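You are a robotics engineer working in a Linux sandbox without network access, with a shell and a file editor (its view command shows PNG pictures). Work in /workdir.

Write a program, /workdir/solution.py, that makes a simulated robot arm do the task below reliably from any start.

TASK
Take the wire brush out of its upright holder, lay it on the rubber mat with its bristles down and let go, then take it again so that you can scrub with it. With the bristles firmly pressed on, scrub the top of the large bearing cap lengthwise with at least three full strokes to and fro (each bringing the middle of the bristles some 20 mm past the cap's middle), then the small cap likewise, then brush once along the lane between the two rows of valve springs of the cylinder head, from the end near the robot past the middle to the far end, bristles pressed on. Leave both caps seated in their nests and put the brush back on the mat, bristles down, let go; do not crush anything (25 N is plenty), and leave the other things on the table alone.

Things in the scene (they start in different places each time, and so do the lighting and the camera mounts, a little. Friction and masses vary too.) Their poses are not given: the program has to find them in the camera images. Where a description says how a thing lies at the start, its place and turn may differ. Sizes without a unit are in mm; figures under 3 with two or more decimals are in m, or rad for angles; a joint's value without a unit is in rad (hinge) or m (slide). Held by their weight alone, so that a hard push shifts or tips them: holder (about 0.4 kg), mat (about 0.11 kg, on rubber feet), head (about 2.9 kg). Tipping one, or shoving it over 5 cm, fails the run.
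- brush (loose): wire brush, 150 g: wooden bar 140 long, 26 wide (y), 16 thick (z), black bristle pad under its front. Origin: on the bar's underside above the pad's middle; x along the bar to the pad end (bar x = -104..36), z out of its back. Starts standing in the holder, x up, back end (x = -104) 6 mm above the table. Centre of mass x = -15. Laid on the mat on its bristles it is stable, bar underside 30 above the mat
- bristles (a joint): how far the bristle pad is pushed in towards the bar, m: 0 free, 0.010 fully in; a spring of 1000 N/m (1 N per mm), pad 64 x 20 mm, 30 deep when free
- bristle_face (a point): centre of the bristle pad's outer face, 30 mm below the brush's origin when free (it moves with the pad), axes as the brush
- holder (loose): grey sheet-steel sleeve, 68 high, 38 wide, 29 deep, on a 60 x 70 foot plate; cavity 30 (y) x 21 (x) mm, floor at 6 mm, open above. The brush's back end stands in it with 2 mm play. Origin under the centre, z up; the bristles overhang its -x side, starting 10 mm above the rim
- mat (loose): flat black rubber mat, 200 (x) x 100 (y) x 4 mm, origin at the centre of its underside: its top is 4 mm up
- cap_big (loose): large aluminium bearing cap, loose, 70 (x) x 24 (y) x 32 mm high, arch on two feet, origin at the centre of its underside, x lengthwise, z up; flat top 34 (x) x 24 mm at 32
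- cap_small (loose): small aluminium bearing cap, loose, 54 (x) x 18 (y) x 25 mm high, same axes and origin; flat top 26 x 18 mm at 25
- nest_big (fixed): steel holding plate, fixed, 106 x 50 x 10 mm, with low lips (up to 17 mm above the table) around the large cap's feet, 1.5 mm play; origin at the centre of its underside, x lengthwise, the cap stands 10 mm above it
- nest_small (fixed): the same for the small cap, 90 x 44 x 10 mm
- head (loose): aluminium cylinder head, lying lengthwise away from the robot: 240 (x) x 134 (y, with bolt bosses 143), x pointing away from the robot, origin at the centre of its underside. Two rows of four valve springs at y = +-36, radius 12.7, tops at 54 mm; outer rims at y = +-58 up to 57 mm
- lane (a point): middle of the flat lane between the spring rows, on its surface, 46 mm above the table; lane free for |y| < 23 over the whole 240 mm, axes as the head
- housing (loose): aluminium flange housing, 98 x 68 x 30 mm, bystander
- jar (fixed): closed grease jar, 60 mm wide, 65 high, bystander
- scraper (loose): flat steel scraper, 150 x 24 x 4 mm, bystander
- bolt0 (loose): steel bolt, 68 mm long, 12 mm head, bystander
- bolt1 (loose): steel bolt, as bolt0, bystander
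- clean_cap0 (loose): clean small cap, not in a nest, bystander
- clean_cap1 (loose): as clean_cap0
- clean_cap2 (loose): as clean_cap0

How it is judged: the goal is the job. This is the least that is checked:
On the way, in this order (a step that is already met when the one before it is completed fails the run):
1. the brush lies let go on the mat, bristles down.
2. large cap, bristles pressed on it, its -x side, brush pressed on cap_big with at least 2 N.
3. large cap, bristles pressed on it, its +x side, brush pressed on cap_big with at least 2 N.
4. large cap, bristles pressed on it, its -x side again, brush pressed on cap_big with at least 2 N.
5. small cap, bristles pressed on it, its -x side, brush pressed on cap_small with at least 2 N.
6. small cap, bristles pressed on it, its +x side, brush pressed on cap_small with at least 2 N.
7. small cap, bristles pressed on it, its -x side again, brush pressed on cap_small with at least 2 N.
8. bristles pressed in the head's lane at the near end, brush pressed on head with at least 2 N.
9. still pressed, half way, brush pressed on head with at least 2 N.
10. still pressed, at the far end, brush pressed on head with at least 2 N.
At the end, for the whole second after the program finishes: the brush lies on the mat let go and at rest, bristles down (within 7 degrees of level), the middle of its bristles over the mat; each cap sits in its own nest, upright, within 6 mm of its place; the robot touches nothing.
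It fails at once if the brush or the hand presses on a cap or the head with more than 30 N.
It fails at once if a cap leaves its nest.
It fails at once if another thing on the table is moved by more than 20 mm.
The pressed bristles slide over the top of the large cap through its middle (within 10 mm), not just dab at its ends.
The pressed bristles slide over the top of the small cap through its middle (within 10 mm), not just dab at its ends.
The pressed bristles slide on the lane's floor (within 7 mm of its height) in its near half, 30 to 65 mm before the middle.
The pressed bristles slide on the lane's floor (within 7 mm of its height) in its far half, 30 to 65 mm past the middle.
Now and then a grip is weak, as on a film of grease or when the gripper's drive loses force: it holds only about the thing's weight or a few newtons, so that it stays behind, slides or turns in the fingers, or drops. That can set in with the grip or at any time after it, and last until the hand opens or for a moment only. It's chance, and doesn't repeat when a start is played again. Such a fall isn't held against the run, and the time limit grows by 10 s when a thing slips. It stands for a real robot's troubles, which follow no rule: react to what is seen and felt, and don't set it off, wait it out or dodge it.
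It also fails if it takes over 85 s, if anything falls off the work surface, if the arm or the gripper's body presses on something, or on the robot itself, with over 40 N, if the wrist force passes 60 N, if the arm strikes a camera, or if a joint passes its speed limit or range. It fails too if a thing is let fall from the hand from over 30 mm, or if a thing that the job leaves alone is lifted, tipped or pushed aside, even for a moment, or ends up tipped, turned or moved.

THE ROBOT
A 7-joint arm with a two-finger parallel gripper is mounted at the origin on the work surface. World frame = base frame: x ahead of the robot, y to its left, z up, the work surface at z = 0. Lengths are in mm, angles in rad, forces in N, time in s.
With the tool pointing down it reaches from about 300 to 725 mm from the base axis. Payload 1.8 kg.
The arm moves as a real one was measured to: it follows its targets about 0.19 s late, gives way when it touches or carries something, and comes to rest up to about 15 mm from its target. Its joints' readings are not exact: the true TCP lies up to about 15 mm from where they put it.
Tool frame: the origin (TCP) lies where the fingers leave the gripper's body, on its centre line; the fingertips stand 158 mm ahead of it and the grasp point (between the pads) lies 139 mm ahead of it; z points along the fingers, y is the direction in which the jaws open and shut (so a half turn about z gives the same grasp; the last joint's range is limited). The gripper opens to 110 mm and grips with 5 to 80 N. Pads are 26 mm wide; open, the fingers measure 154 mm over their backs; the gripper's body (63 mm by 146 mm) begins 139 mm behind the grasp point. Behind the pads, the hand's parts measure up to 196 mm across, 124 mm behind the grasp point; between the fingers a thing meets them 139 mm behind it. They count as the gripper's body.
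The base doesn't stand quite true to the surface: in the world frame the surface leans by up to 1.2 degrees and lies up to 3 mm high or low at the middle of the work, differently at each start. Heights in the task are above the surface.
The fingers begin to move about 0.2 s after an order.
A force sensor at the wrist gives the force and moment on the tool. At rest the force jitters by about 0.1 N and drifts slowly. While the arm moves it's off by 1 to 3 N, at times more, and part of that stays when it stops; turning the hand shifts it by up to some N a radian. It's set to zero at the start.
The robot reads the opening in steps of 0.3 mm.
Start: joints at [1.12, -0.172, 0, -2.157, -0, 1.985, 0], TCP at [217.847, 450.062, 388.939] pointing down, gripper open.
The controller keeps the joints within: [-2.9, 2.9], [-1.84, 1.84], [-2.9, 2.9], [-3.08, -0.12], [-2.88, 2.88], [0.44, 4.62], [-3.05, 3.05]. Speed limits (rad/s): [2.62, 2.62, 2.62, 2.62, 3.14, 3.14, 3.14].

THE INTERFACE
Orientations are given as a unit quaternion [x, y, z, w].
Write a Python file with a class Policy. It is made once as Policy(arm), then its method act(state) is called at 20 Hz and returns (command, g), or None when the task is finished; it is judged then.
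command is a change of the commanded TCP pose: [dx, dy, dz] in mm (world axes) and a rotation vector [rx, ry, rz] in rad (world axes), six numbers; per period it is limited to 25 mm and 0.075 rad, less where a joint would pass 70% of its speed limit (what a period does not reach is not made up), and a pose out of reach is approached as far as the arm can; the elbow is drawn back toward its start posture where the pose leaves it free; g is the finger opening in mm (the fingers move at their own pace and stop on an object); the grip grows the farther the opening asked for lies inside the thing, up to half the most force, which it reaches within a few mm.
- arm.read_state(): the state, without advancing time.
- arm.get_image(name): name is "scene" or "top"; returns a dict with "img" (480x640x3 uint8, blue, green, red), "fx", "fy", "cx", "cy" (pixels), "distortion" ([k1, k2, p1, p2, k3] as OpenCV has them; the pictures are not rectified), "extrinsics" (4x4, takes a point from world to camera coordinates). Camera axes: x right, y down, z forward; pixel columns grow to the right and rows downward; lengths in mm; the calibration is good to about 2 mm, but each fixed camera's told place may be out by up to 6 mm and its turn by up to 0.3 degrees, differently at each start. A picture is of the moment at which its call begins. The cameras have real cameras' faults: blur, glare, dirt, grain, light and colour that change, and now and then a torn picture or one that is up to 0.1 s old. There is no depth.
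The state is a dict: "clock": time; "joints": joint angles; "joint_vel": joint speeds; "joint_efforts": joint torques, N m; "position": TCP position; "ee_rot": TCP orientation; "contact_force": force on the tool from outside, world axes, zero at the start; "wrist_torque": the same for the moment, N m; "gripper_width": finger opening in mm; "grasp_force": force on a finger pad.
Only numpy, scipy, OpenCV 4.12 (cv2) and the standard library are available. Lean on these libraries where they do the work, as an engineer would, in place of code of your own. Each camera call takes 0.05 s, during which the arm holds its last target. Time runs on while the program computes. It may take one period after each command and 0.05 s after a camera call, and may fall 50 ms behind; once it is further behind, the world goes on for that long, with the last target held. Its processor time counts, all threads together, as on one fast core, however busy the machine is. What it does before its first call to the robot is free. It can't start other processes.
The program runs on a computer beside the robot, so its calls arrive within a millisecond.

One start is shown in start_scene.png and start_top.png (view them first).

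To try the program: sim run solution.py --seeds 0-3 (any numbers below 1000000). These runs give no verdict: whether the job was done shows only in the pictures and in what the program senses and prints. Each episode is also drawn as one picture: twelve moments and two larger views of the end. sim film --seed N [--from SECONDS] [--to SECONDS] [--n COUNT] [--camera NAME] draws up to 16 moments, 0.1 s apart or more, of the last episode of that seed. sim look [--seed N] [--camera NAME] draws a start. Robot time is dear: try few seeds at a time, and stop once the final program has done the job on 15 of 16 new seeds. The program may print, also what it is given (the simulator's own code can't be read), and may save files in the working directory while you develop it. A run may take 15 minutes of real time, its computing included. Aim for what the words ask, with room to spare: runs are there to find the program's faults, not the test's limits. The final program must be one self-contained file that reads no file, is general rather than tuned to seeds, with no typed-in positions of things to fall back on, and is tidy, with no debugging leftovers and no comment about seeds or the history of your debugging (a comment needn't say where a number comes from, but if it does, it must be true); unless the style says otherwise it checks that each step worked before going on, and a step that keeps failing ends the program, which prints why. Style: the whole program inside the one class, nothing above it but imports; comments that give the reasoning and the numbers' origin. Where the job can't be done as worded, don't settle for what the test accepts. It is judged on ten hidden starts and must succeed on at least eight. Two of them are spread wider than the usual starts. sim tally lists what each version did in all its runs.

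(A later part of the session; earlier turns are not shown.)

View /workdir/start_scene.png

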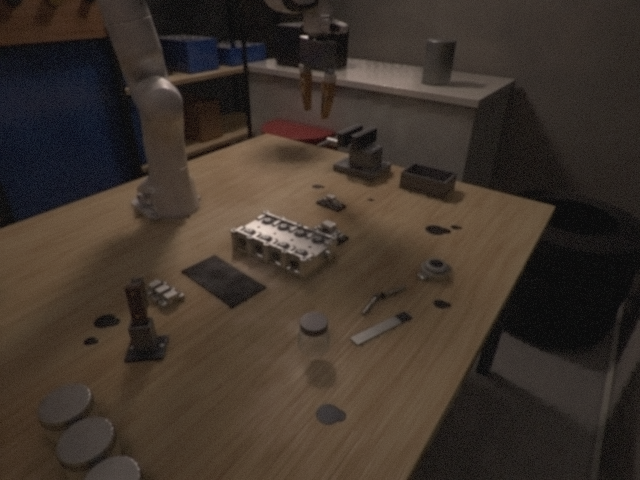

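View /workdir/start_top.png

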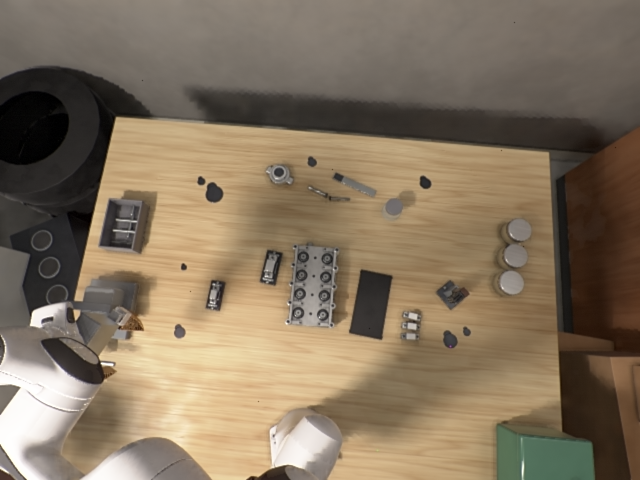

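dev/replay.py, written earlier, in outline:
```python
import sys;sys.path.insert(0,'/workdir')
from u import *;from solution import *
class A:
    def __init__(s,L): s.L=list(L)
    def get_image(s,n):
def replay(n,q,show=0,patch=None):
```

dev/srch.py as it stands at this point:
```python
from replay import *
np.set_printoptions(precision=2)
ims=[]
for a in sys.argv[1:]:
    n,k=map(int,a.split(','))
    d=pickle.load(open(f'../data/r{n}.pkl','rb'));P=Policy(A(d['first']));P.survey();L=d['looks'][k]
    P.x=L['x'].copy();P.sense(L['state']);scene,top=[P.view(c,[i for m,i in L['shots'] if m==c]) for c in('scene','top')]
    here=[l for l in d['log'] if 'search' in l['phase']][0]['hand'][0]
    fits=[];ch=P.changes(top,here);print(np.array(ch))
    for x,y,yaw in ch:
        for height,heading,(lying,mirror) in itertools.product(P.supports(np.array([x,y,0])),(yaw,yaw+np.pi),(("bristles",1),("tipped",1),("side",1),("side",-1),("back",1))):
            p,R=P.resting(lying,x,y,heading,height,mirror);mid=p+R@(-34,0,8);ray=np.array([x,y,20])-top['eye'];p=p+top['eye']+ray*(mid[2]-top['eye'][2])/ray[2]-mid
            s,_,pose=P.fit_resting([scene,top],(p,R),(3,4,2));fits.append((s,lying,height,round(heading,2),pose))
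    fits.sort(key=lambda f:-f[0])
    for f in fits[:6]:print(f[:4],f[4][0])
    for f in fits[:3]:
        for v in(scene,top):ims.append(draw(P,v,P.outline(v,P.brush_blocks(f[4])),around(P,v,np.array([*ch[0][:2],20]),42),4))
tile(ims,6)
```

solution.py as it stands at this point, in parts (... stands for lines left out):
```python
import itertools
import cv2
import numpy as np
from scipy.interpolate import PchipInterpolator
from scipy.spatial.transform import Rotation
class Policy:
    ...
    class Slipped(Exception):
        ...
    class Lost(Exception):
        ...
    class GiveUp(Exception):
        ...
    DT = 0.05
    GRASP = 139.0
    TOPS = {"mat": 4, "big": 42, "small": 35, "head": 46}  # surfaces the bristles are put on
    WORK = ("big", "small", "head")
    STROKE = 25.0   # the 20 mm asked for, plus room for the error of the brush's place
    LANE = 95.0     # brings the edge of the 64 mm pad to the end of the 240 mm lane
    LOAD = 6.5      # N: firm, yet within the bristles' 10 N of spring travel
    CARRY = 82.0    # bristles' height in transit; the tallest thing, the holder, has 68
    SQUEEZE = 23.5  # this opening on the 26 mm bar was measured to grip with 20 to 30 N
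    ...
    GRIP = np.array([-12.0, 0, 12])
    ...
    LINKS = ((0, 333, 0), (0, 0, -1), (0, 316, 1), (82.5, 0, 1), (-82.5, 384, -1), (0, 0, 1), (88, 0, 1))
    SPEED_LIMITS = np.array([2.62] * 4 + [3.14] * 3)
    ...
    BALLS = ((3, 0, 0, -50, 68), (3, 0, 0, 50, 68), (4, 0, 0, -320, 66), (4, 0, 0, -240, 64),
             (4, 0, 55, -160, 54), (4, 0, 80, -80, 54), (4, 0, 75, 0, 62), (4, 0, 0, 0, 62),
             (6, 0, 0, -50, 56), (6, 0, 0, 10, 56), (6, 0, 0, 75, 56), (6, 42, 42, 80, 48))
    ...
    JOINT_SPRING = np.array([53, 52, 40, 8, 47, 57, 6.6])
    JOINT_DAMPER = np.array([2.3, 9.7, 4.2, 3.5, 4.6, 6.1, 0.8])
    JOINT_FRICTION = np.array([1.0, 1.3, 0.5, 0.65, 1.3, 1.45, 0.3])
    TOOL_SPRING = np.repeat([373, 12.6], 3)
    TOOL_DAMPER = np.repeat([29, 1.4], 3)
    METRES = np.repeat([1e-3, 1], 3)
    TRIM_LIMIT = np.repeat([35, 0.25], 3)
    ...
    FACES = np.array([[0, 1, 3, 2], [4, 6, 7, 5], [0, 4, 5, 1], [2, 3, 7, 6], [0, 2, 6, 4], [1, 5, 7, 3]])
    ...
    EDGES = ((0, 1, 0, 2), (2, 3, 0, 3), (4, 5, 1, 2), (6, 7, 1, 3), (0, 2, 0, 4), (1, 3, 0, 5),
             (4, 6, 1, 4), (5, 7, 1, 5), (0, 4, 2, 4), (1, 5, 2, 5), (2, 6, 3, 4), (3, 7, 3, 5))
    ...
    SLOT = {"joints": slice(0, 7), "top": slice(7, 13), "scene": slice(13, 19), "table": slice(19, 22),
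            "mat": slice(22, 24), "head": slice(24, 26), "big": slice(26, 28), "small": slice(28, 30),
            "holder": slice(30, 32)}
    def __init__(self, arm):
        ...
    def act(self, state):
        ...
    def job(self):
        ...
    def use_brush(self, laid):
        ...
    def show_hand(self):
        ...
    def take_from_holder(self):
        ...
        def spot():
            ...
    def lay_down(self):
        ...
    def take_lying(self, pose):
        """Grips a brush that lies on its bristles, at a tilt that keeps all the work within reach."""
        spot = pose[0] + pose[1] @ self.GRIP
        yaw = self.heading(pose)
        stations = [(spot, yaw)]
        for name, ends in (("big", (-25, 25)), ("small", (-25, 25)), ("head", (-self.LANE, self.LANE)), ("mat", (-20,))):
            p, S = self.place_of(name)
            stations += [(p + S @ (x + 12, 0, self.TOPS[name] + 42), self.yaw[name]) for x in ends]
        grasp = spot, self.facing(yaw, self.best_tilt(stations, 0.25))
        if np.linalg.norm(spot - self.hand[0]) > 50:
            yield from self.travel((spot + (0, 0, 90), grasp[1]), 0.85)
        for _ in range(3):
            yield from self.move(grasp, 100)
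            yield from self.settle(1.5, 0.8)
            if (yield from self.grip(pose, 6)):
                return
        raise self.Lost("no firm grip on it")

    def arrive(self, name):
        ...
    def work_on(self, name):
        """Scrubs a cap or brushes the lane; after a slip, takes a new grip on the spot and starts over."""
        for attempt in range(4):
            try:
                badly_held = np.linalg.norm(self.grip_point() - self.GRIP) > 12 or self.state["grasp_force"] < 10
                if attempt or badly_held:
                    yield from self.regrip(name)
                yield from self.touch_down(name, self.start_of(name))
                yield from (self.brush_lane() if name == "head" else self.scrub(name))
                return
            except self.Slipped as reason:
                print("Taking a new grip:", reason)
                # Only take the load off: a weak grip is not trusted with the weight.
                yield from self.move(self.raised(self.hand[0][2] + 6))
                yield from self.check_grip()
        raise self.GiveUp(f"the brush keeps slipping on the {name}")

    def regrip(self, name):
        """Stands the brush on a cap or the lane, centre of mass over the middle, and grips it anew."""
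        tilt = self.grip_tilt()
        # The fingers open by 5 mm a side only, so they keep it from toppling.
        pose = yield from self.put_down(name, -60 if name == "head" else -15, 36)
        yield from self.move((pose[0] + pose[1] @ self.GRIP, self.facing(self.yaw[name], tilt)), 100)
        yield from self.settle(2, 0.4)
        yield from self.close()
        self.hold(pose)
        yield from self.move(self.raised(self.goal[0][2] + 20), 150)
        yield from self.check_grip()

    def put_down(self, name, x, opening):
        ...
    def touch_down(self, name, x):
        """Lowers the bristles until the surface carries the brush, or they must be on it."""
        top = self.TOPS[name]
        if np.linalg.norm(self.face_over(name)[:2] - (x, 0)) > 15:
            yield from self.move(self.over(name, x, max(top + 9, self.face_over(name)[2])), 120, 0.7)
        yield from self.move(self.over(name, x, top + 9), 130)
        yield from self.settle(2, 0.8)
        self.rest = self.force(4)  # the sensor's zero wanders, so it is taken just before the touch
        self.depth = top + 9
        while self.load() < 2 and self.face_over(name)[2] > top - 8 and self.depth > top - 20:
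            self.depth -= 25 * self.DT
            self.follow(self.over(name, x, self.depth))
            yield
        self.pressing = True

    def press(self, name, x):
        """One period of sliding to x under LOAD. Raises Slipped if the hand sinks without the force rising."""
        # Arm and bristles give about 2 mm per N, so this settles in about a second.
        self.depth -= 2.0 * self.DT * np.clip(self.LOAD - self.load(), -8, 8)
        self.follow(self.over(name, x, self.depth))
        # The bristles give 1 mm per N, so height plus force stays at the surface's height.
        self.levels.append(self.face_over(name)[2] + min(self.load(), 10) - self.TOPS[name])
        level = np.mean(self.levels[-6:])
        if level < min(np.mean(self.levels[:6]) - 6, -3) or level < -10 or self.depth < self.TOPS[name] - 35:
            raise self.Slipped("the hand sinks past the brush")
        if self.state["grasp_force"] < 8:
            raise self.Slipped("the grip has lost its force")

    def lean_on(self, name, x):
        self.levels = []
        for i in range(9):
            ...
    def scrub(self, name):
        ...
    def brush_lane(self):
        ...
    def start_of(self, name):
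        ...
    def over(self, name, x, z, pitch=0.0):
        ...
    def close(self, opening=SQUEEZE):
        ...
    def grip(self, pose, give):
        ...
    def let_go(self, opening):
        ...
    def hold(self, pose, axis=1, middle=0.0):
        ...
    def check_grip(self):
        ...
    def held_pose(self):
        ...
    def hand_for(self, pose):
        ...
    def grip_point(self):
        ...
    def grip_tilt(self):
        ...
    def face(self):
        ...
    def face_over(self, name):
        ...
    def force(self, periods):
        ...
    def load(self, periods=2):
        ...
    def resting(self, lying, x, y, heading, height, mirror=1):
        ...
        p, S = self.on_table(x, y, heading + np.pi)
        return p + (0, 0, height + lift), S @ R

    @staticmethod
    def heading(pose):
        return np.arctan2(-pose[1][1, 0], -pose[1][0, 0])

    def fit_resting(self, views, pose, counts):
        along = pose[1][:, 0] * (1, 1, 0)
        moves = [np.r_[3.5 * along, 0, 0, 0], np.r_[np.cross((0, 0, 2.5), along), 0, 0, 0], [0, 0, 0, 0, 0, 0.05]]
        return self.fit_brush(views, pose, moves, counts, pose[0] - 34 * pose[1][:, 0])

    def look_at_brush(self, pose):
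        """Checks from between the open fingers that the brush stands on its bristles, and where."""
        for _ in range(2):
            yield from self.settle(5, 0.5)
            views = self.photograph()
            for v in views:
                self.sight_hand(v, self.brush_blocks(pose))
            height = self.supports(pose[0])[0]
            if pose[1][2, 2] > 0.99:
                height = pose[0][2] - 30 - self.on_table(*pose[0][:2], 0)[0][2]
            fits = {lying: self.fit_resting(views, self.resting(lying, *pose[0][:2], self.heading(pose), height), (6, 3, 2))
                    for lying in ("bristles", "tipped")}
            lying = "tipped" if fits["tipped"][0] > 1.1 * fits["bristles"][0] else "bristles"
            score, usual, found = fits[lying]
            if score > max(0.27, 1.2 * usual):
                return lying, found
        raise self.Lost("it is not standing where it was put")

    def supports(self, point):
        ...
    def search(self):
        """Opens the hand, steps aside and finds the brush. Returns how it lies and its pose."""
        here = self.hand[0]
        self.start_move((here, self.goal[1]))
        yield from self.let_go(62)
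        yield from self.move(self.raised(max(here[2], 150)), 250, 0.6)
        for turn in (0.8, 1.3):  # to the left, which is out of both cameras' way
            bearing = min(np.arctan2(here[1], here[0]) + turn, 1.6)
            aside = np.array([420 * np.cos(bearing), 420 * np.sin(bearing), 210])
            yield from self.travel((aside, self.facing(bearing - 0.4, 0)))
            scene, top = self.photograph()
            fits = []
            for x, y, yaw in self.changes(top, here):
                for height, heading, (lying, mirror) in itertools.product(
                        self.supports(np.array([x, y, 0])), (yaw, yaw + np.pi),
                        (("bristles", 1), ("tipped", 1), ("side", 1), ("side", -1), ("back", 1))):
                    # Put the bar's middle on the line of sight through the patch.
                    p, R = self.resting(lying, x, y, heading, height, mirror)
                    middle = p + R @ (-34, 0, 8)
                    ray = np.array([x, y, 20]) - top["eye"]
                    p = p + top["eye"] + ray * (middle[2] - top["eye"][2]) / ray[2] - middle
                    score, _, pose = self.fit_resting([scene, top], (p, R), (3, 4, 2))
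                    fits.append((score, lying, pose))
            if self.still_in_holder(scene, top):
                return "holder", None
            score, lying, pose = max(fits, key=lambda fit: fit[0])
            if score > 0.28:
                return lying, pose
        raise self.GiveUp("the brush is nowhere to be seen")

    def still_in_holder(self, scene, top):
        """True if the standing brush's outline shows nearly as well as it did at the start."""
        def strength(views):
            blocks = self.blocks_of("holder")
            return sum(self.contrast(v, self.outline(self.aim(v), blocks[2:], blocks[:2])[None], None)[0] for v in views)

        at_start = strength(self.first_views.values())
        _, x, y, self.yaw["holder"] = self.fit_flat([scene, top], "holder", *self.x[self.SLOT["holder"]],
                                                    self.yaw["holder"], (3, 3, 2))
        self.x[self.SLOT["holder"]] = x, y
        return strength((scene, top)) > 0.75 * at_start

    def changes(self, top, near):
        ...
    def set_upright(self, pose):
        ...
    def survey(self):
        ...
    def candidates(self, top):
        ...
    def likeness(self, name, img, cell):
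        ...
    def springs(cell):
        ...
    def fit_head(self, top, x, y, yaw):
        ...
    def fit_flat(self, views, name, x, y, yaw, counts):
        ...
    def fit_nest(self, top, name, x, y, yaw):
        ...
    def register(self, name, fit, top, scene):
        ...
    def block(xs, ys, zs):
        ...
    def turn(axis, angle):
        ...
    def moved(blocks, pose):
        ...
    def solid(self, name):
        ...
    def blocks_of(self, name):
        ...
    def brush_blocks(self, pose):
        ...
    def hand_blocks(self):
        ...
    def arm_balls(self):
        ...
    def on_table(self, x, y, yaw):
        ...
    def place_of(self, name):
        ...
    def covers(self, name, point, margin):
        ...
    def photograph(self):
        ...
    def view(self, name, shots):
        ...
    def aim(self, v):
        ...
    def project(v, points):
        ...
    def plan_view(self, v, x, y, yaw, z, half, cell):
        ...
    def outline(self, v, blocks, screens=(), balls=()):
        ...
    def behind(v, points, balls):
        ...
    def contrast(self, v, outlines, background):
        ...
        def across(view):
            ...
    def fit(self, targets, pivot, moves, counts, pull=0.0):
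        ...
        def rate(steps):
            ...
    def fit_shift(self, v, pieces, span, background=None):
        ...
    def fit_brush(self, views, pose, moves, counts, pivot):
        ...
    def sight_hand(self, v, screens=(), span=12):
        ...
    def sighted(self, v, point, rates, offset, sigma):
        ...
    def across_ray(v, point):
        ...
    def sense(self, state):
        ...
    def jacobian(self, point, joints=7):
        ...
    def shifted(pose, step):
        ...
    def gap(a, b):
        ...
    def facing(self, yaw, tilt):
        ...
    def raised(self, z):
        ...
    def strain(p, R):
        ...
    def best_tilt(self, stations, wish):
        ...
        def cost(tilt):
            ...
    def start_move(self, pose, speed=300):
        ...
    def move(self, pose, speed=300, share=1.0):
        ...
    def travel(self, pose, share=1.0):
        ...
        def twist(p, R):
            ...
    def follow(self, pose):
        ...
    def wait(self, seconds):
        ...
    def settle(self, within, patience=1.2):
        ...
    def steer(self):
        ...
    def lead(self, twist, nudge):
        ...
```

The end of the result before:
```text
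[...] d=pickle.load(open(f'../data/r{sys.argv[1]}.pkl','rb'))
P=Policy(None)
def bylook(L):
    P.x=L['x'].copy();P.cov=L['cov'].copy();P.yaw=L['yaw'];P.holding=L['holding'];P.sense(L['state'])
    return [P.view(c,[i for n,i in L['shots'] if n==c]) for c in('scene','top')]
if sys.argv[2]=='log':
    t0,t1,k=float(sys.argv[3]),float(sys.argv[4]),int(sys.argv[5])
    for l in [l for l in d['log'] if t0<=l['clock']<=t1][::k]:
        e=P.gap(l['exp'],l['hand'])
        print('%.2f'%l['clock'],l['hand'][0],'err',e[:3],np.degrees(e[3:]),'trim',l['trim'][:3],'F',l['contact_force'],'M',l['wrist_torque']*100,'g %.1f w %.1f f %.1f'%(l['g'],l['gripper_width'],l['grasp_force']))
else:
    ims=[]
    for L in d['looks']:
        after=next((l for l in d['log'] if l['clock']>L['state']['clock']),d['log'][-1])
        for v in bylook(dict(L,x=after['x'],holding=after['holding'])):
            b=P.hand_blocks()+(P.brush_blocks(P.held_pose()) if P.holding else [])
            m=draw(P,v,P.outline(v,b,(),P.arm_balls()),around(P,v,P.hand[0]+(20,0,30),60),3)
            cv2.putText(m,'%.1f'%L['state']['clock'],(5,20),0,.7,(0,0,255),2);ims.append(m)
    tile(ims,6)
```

```bash
cd /workdir/dev && cat > side.py <<'E'
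import pickle,numpy as np
np.set_printoptions(precision=1,suppress=True,linewidth=200)
for n in [*range(11),12]:
    d=pickle.load(open(f'../data/r{n}.pkl','rb'));L=d['log'];out=[];seg=[];rest=None
    for i,l in enumerate(L):
        ph=l.get('phase','')
        on=('scrub' in ph or 'lane' in ph)
        if on:
            if not seg: rest=np.mean([x['contact_force'] for x in L[i-12:i-8]],0)
            seg.append(np.mean([x['contact_force'] for x in L[i-2:i+1]],0)-rest)
        elif seg:
            out.append(np.linalg.norm(np.array(seg)[:,:2],axis=1).max());seg=[]
    print(n,np.array(out),len(d['looks']))
E
python3 side.py; grep -E 'WORK' all.txt | tail -30
```

```text
0 [] 7
1 [] 7
2 [] 7
3 [] 7
4 [] 7
5 [] 7
6 [] 7
7 [] 7
8 [] 7
9 [3.  2.5 1.4] 8
10 [2.8 2.6 1.8] 8
12 [2.7 2.3 1.7] 9
    30.10 WORK big x -24.85 26.12 |y| 2.59 F [4.2 6.  7.3] lev -1.97 -3.75 grip 20.20 [-8.1  0.   9. ]
    39.30 WORK small x -24.55 25.39 |y| 1.74 F [4.2 5.8 7.2] lev 1.24 -0.45 grip 20.56 [-7.5  0.   8.6]
    46.80 WORK head x -89.33 96.59 |y| 2.02 F [4.1 5.6 6.4] lev 1.21 -1.36 grip 20.43 [-8.1 -0.  11.1]
    27.21 WORK big x -25.11 25.54 |y| 2.17 F [4.3 5.8 7. ] lev 0.25 -2.15 grip 20.39 [-13.    0.   10.7]
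    38.01 WORK small x -25.06 25.96 |y| 2.72 F [4.3 6.1 7.4] lev 2.46 1.06 grip 20.41 [-11.2   0.    7.8]
    45.76 WORK head x -89.59 96.63 |y| 1.71 F [4.1 5.7 6.7] lev 2.58 1.86 grip 20.52 [-12.6  -0.    8.8]
    46.97 WORK big x -24.28 27.74 |y| 2.33 F [4.1 5.7 7. ] lev -2.87 -4.60 grip 21.03 [-11.1  -0.   14.9]
    56.07 WORK small x -24.56 29.00 |y| 2.92 F [3.9 5.8 6.8] lev -4.84 -5.97 grip 21.03 [-7.  -0.  16.7]
    65.32 WORK head x -90.83 93.78 |y| 29.26 F [2.1 6.5 9.4] lev 4.28 0.65 grip 21.32 [-12.4   0.   17.7]
    30.68 WORK big x -25.01 27.97 |y| 3.98 F [4.7 5.8 7. ] lev -2.47 -3.73 grip 23.50 [-8.9  0.  11.2]
    39.88 WORK small x -25.20 28.36 |y| 2.34 F [4.  5.7 6.8] lev -3.72 -5.37 grip 23.43 [-10.3  -0.   11.8]
    48.12 WORK head x -90.99 96.77 |y| 1.16 F [4.4 5.5 6.9] lev -1.33 -1.60 grip 23.71 [-10.9  -0.   10.3]
```

```bash
cd /workdir && python3 - <<'E'
s=open('solution.py').read()
def rep(a,b):
    global s
    assert s.count(a)==1,a
    s=s.replace(a,b)
rep('''        grasp = spot, self.facing(yaw, self.best_tilt(stations, 0.25))
''','''        self.tilt = self.best_tilt(stations, 0.25)
        grasp = spot, self.facing(yaw, self.tilt)
''')
rep('''                badly_held = np.linalg.norm(self.grip_point() - self.GRIP) > 12 or self.state["grasp_force"] < 10
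                if attempt or badly_held:
''','''                slid = np.linalg.norm(self.grip_point() - self.GRIP) > 12
                turned = abs(self.grip_tilt() - self.tilt) > 0.15
                if attempt or slid or turned or self.state["grasp_force"] < 10:
''')
rep('''        tilt = self.grip_tilt()
        # The fingers open''','''        # The fingers open''')
rep('self.facing(self.yaw[name], tilt)), 100)','self.facing(self.yaw[name], self.tilt)), 100)')
rep('''        yield from self.settle(2, 0.8)
        self.rest = self.force(4)''','''        for _ in range(4):
            yield from self.settle(2, 0.8)
            # The mat has room to spare; in the lane the pad clears the springs by 13 mm.
            if np.linalg.norm(self.face_over(name)[:2] - (x, 0)) < (20 if name == "mat" else 6):
                break
        else:
            raise self.GiveUp(f"the arm cannot bring the brush over the {name}")
        self.rest = self.force(4)''')
rep('> top - 8 and self.depth > top - 20','> top - 11 and self.depth > top - 23')
rep('level < -10 or','level < -13 or')
rep('''            raise self.Slipped("the grip has lost its force")
''','''            raise self.Slipped("the grip has lost its force")
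        # Plain scrubbing was measured to drag with 3 N at most.
        if np.linalg.norm((self.force(3) - self.rest)[:2]) > 8 or abs(self.face_over(name)[1]) > 10:
            raise self.Slipped("the brush is caught or off its line")
''')
rep('score > max(0.27, 1.2 * usual)','score > max(0.15, min(0.27, 1.35 * usual), 1.2 * usual)')
open('solution.py','w').write(s)
E
grep -E '~brush' dev/all.txt | awk '{print $(NF-1), $NF, $(NF-1)/($NF+1e-9)}' | sort -n | head -70 | column -c 200; grep -E '~hand' dev/all.txt | awk '{print $3,$4,$(NF-1), $NF}' | sort -k3 -n | head -30 | column -c 200
```

```bash
cd /workdir/dev && cat > srch2.py <<'E'
from replay import *
import time
np.set_printoptions(precision=2)
ims=[]
for a in sys.argv[1:]:
    n,k=map(int,a.split(','))
    d=pickle.load(open(f'../data/r{n}.pkl','rb'));P=Policy(A(d['first']));P.survey();L=d['looks'][k]
    P.x=L['x'].copy();P.sense(L['state']);scene,top=[P.view(c,[i for m,i in L['shots'] if m==c]) for c in('scene','top')]
    here=[l for l in d['log'] if 'search' in l['phase']][0]['hand'][0]
    ch=P.changes(top,here)
    for v in(scene,top):
        ims.append(draw(P,v,np.zeros((1,2,3))+[300,0,0],around(P,v,np.array([*ch[0][:2],20]),55),4))
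tile(ims,4)
E
python3 srch2.py 14,-1 13,-1
```

View /workdir/dev/a.png

```text
bash: column: command not found
bash: column: command not found
```

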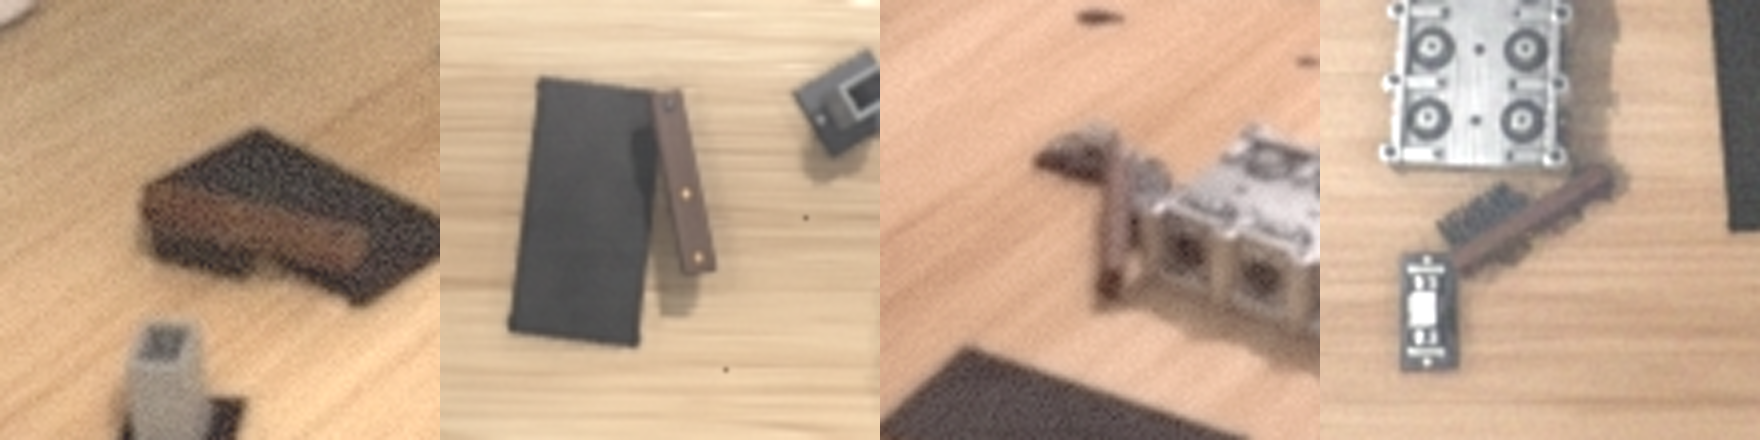

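```bash
cd /workdir && grep -E '~brush' dev/all.txt | awk '{printf "%s/%s\n", $(NF-1), $NF}' | sort -n | head -70 | tr '\n' ' '; echo; grep -E '~hand' dev/all.txt | awk '{print $(NF-1)"/"$NF":"$3":"$4}' | sort -n | head -30 | tr '\n' ' '
python3 - <<'E'
s=open('solution.py').read()
a=s.index("            fits = []\n            for x, y, yaw in self.changes");b=s.index("        raise self.GiveUp(\"the brush is nowhere")
s=s[:a]+'''            if self.still_in_holder(scene, top):
                return "holder", None
            score, usual, lying, pose = self.locate(scene, top, here)
            if score > 1.6 * usual:
                return lying, pose
'''+s[b:]
s=s.replace('''    def still_in_holder(self''','''    def locate(self, scene, top, near):
        """Tries every way of lying on every new patch. Returns the best fit's scores, way of lying and pose."""
        fits = []
        for x, y, yaw in self.changes(top, near):
            for height, heading, (lying, mirror) in itertools.product(
                    self.supports(np.array([x, y, 0])), (yaw, yaw + np.pi),
                    (("bristles", 1), ("tipped", 1), ("side", 1), ("side", -1), ("back", 1))):
                # Put the bar's middle on the line of sight through the patch.
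                p, R = self.resting(lying, x, y, heading, height, mirror)
                middle = p + R @ (-34, 0, 8)
                ray = np.array([x, y, 20]) - top["eye"]
                p = p + top["eye"] + ray * (middle[2] - top["eye"][2]) / ray[2] - middle
                # A wide, coarse grid first: the patch includes the brush's shadow.
                score, usual, pose = self.fit_resting([scene, top], (p, R), (5, 5, 2), 1.7)
                fits.append((score, usual, lying, pose))
        finer = []
        for _, usual, lying, pose in sorted(fits, key=lambda fit: -fit[0])[:6]:
            score, _, pose = self.fit_resting([scene, top], pose, (4, 2, 2))
            finer.append((score, usual, lying, pose))
        return max(finer, key=lambda fit: fit[0])

    def still_in_holder(self''')
s=s.replace('''    def fit_resting(self, views, pose, counts):
        along = pose[1][:, 0] * (1, 1, 0)
        moves = [np.r_[3.5 * along, 0, 0, 0], np.r_[np.cross((0, 0, 2.5), along), 0, 0, 0], [0, 0, 0, 0, 0, 0.05]]
        return self.fit_brush(views, pose, moves, counts, pose[0] - 34 * pose[1][:, 0])''','''    def fit_resting(self, views, pose, counts, stride=1.0):
        along = pose[1][:, 0] * (1, 1, 0)
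        moves = [np.r_[3.5 * along, 0, 0, 0], np.r_[np.cross((0, 0, 2.5), along), 0, 0, 0], [0, 0, 0, 0, 0, 0.05]]
        return self.fit_brush(views, pose, stride * np.array(moves), counts, pose[0] - 34 * pose[1][:, 0])''')
open('solution.py','w').write(s)
E
cd dev; cat > srch.py <<'E'
from replay import *
import time
np.set_printoptions(precision=2)
ims=[]
for a in sys.argv[1:]:
    n,k=map(int,a.split(','))
    d=pickle.load(open(f'../data/r{n}.pkl','rb'));P=Policy(A(d['first']));P.survey();L=d['looks'][k]
    P.x=L['x'].copy();P.sense(L['state']);scene,top=[P.view(c,[i for m,i in L['shots'] if m==c]) for c in('scene','top')]
    here=[l for l in d['log'] if 'search' in l['phase']][0]['hand'][0]
    rec=[];o=P.fit_resting
    def f(v,p,c,st=1.):
        r=o(v,p,c,st)
        if st==1: rec.append(r)
        return r
    P.fit_resting=f;t=time.process_time();r=P.locate(scene,top,here);print(time.process_time()-t,r[:3])
    rec.sort(key=lambda f:-f[0])
    for q in rec:print('  %.3f %.3f'%q[:2],q[2][0],q[2][1][2],P.heading(q[2]))
    for f in rec[:3]:
        for v in(scene,top):ims.append(draw(P,v,P.outline(v,P.brush_blocks(f[2])),around(P,v,r[3][0]+r[3][1]@(-34,0,0),42),4))
tile(ims,6)
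E
python3 srch.py 14,-1 13,-1
```

View /workdir/dev/a.png

```text
0.15/0.12 0.16/0.12 0.16/0.14 0.19/0.13 0.20/0.14 0.20/0.14 0.23/0.17 0.26/0.13 0.26/0.14 0.30/0.19 0.35/0.25 0.36/0.23 0.37/0.17 0.38/0.17 0.38/0.18 0.38/0.20 0.38/0.27 0.38/0.27 0.39/0.28 0.39/0.28 0.42/0.30 0.43/0.18 0.43/0.23 0.43/0.27 0.44/0.25 0.44/0.28 0.45/0.19 0.45/0.28 0.45/0.29 0.46/0.26 0.48/0.21 0.48/0.23 0.48/0.24 0.49/0.31 0.50/0.21 0.50/0.23 0.51/0.25 0.54/0.21 0.55/0.24 0.55/0.26 0.56/0.27 0.61/0.29 
0.08/0.05:top:33 0.09/0.07:top:30 0.10/0.07:top:29 0.15/0.09:top:77 0.20/0.14:top:58 0.22/0.14:top:58 0.24/0.09:top:57 0.25/0.11:top:25 0.26/0.12:top:45 0.28/0.12:top:74 0.29/0.20:scene:79 0.29/0.22:scene:66 0.32/0.22:scene:66 0.33/0.15:scene:63 0.33/0.24:scene:65 0.34/0.19:scene:80 0.34/0.21:scene:70 0.35/0.14:top:53 0.35/0.20:scene:67 0.36/0.20:scene:73 0.36/0.21:scene:71 0.36/0.22:scene:65 0.36/0.22:scene:69 0.37/0.12:scene:87 0.37/0.21:scene:77 0.37/0.23:scene:66 0.38/0.13:top:61 0.38/0.18:scene:80 0.39/0.17:scene:79 0.39/0.18:scene:79 0.5968677969999998 (np.float32(0.40048838), np.float32(0.17849551), 'bristles')
  0.400 0.274 [ 408.12 -142.49   30.37] [-0.  0.  1.] 0.18735412362745932
  0.375 0.285 [ 410.93 -147.12   34.31] [-0.  0.  1.] 0.2159006194364534
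  0.340 0.259 [ 475.27 -130.61   34.31] [ 0. -0.  1.] -2.97344203415334
  0.325 0.254 [ 404.27 -145.78   20.31] [-0. -0. -1.] 0.1606506194364534
  0.314 0.243 [ 471.89 -129.54   44.31] [ 0.38 -0.    0.92] -2.9161390702352974
  0.311 0.247 [ 407.88 -139.26   17.31] [-0. -1.  0.] 0.16590061943645343
0.9286196109999998 (np.float32(0.33058128), np.float32(0.18807274), 'back')
  0.331 0.273 [498.95  60.86  16.63] [-0. -0. -1.] 2.154798125263332
  0.326 0.251 [470.63 124.99  13.63] [ 0. -1. -0.] -1.0240445283264612
  0.316 0.263 [505.06  50.86  30.63] [-0.  0.  1.] 2.195048125263332
  0.305 0.259 [461.91 118.84  16.63] [ 0.  0. -1.] -1.0007945283264612
  0.291 0.237 [498.82  62.17  40.63] [0.38 0.   0.92] 2.151783577873862
  0.288 0.235 [460.11 116.53  40.63] [ 0.39 -0.    0.92] -0.966027669131062
```

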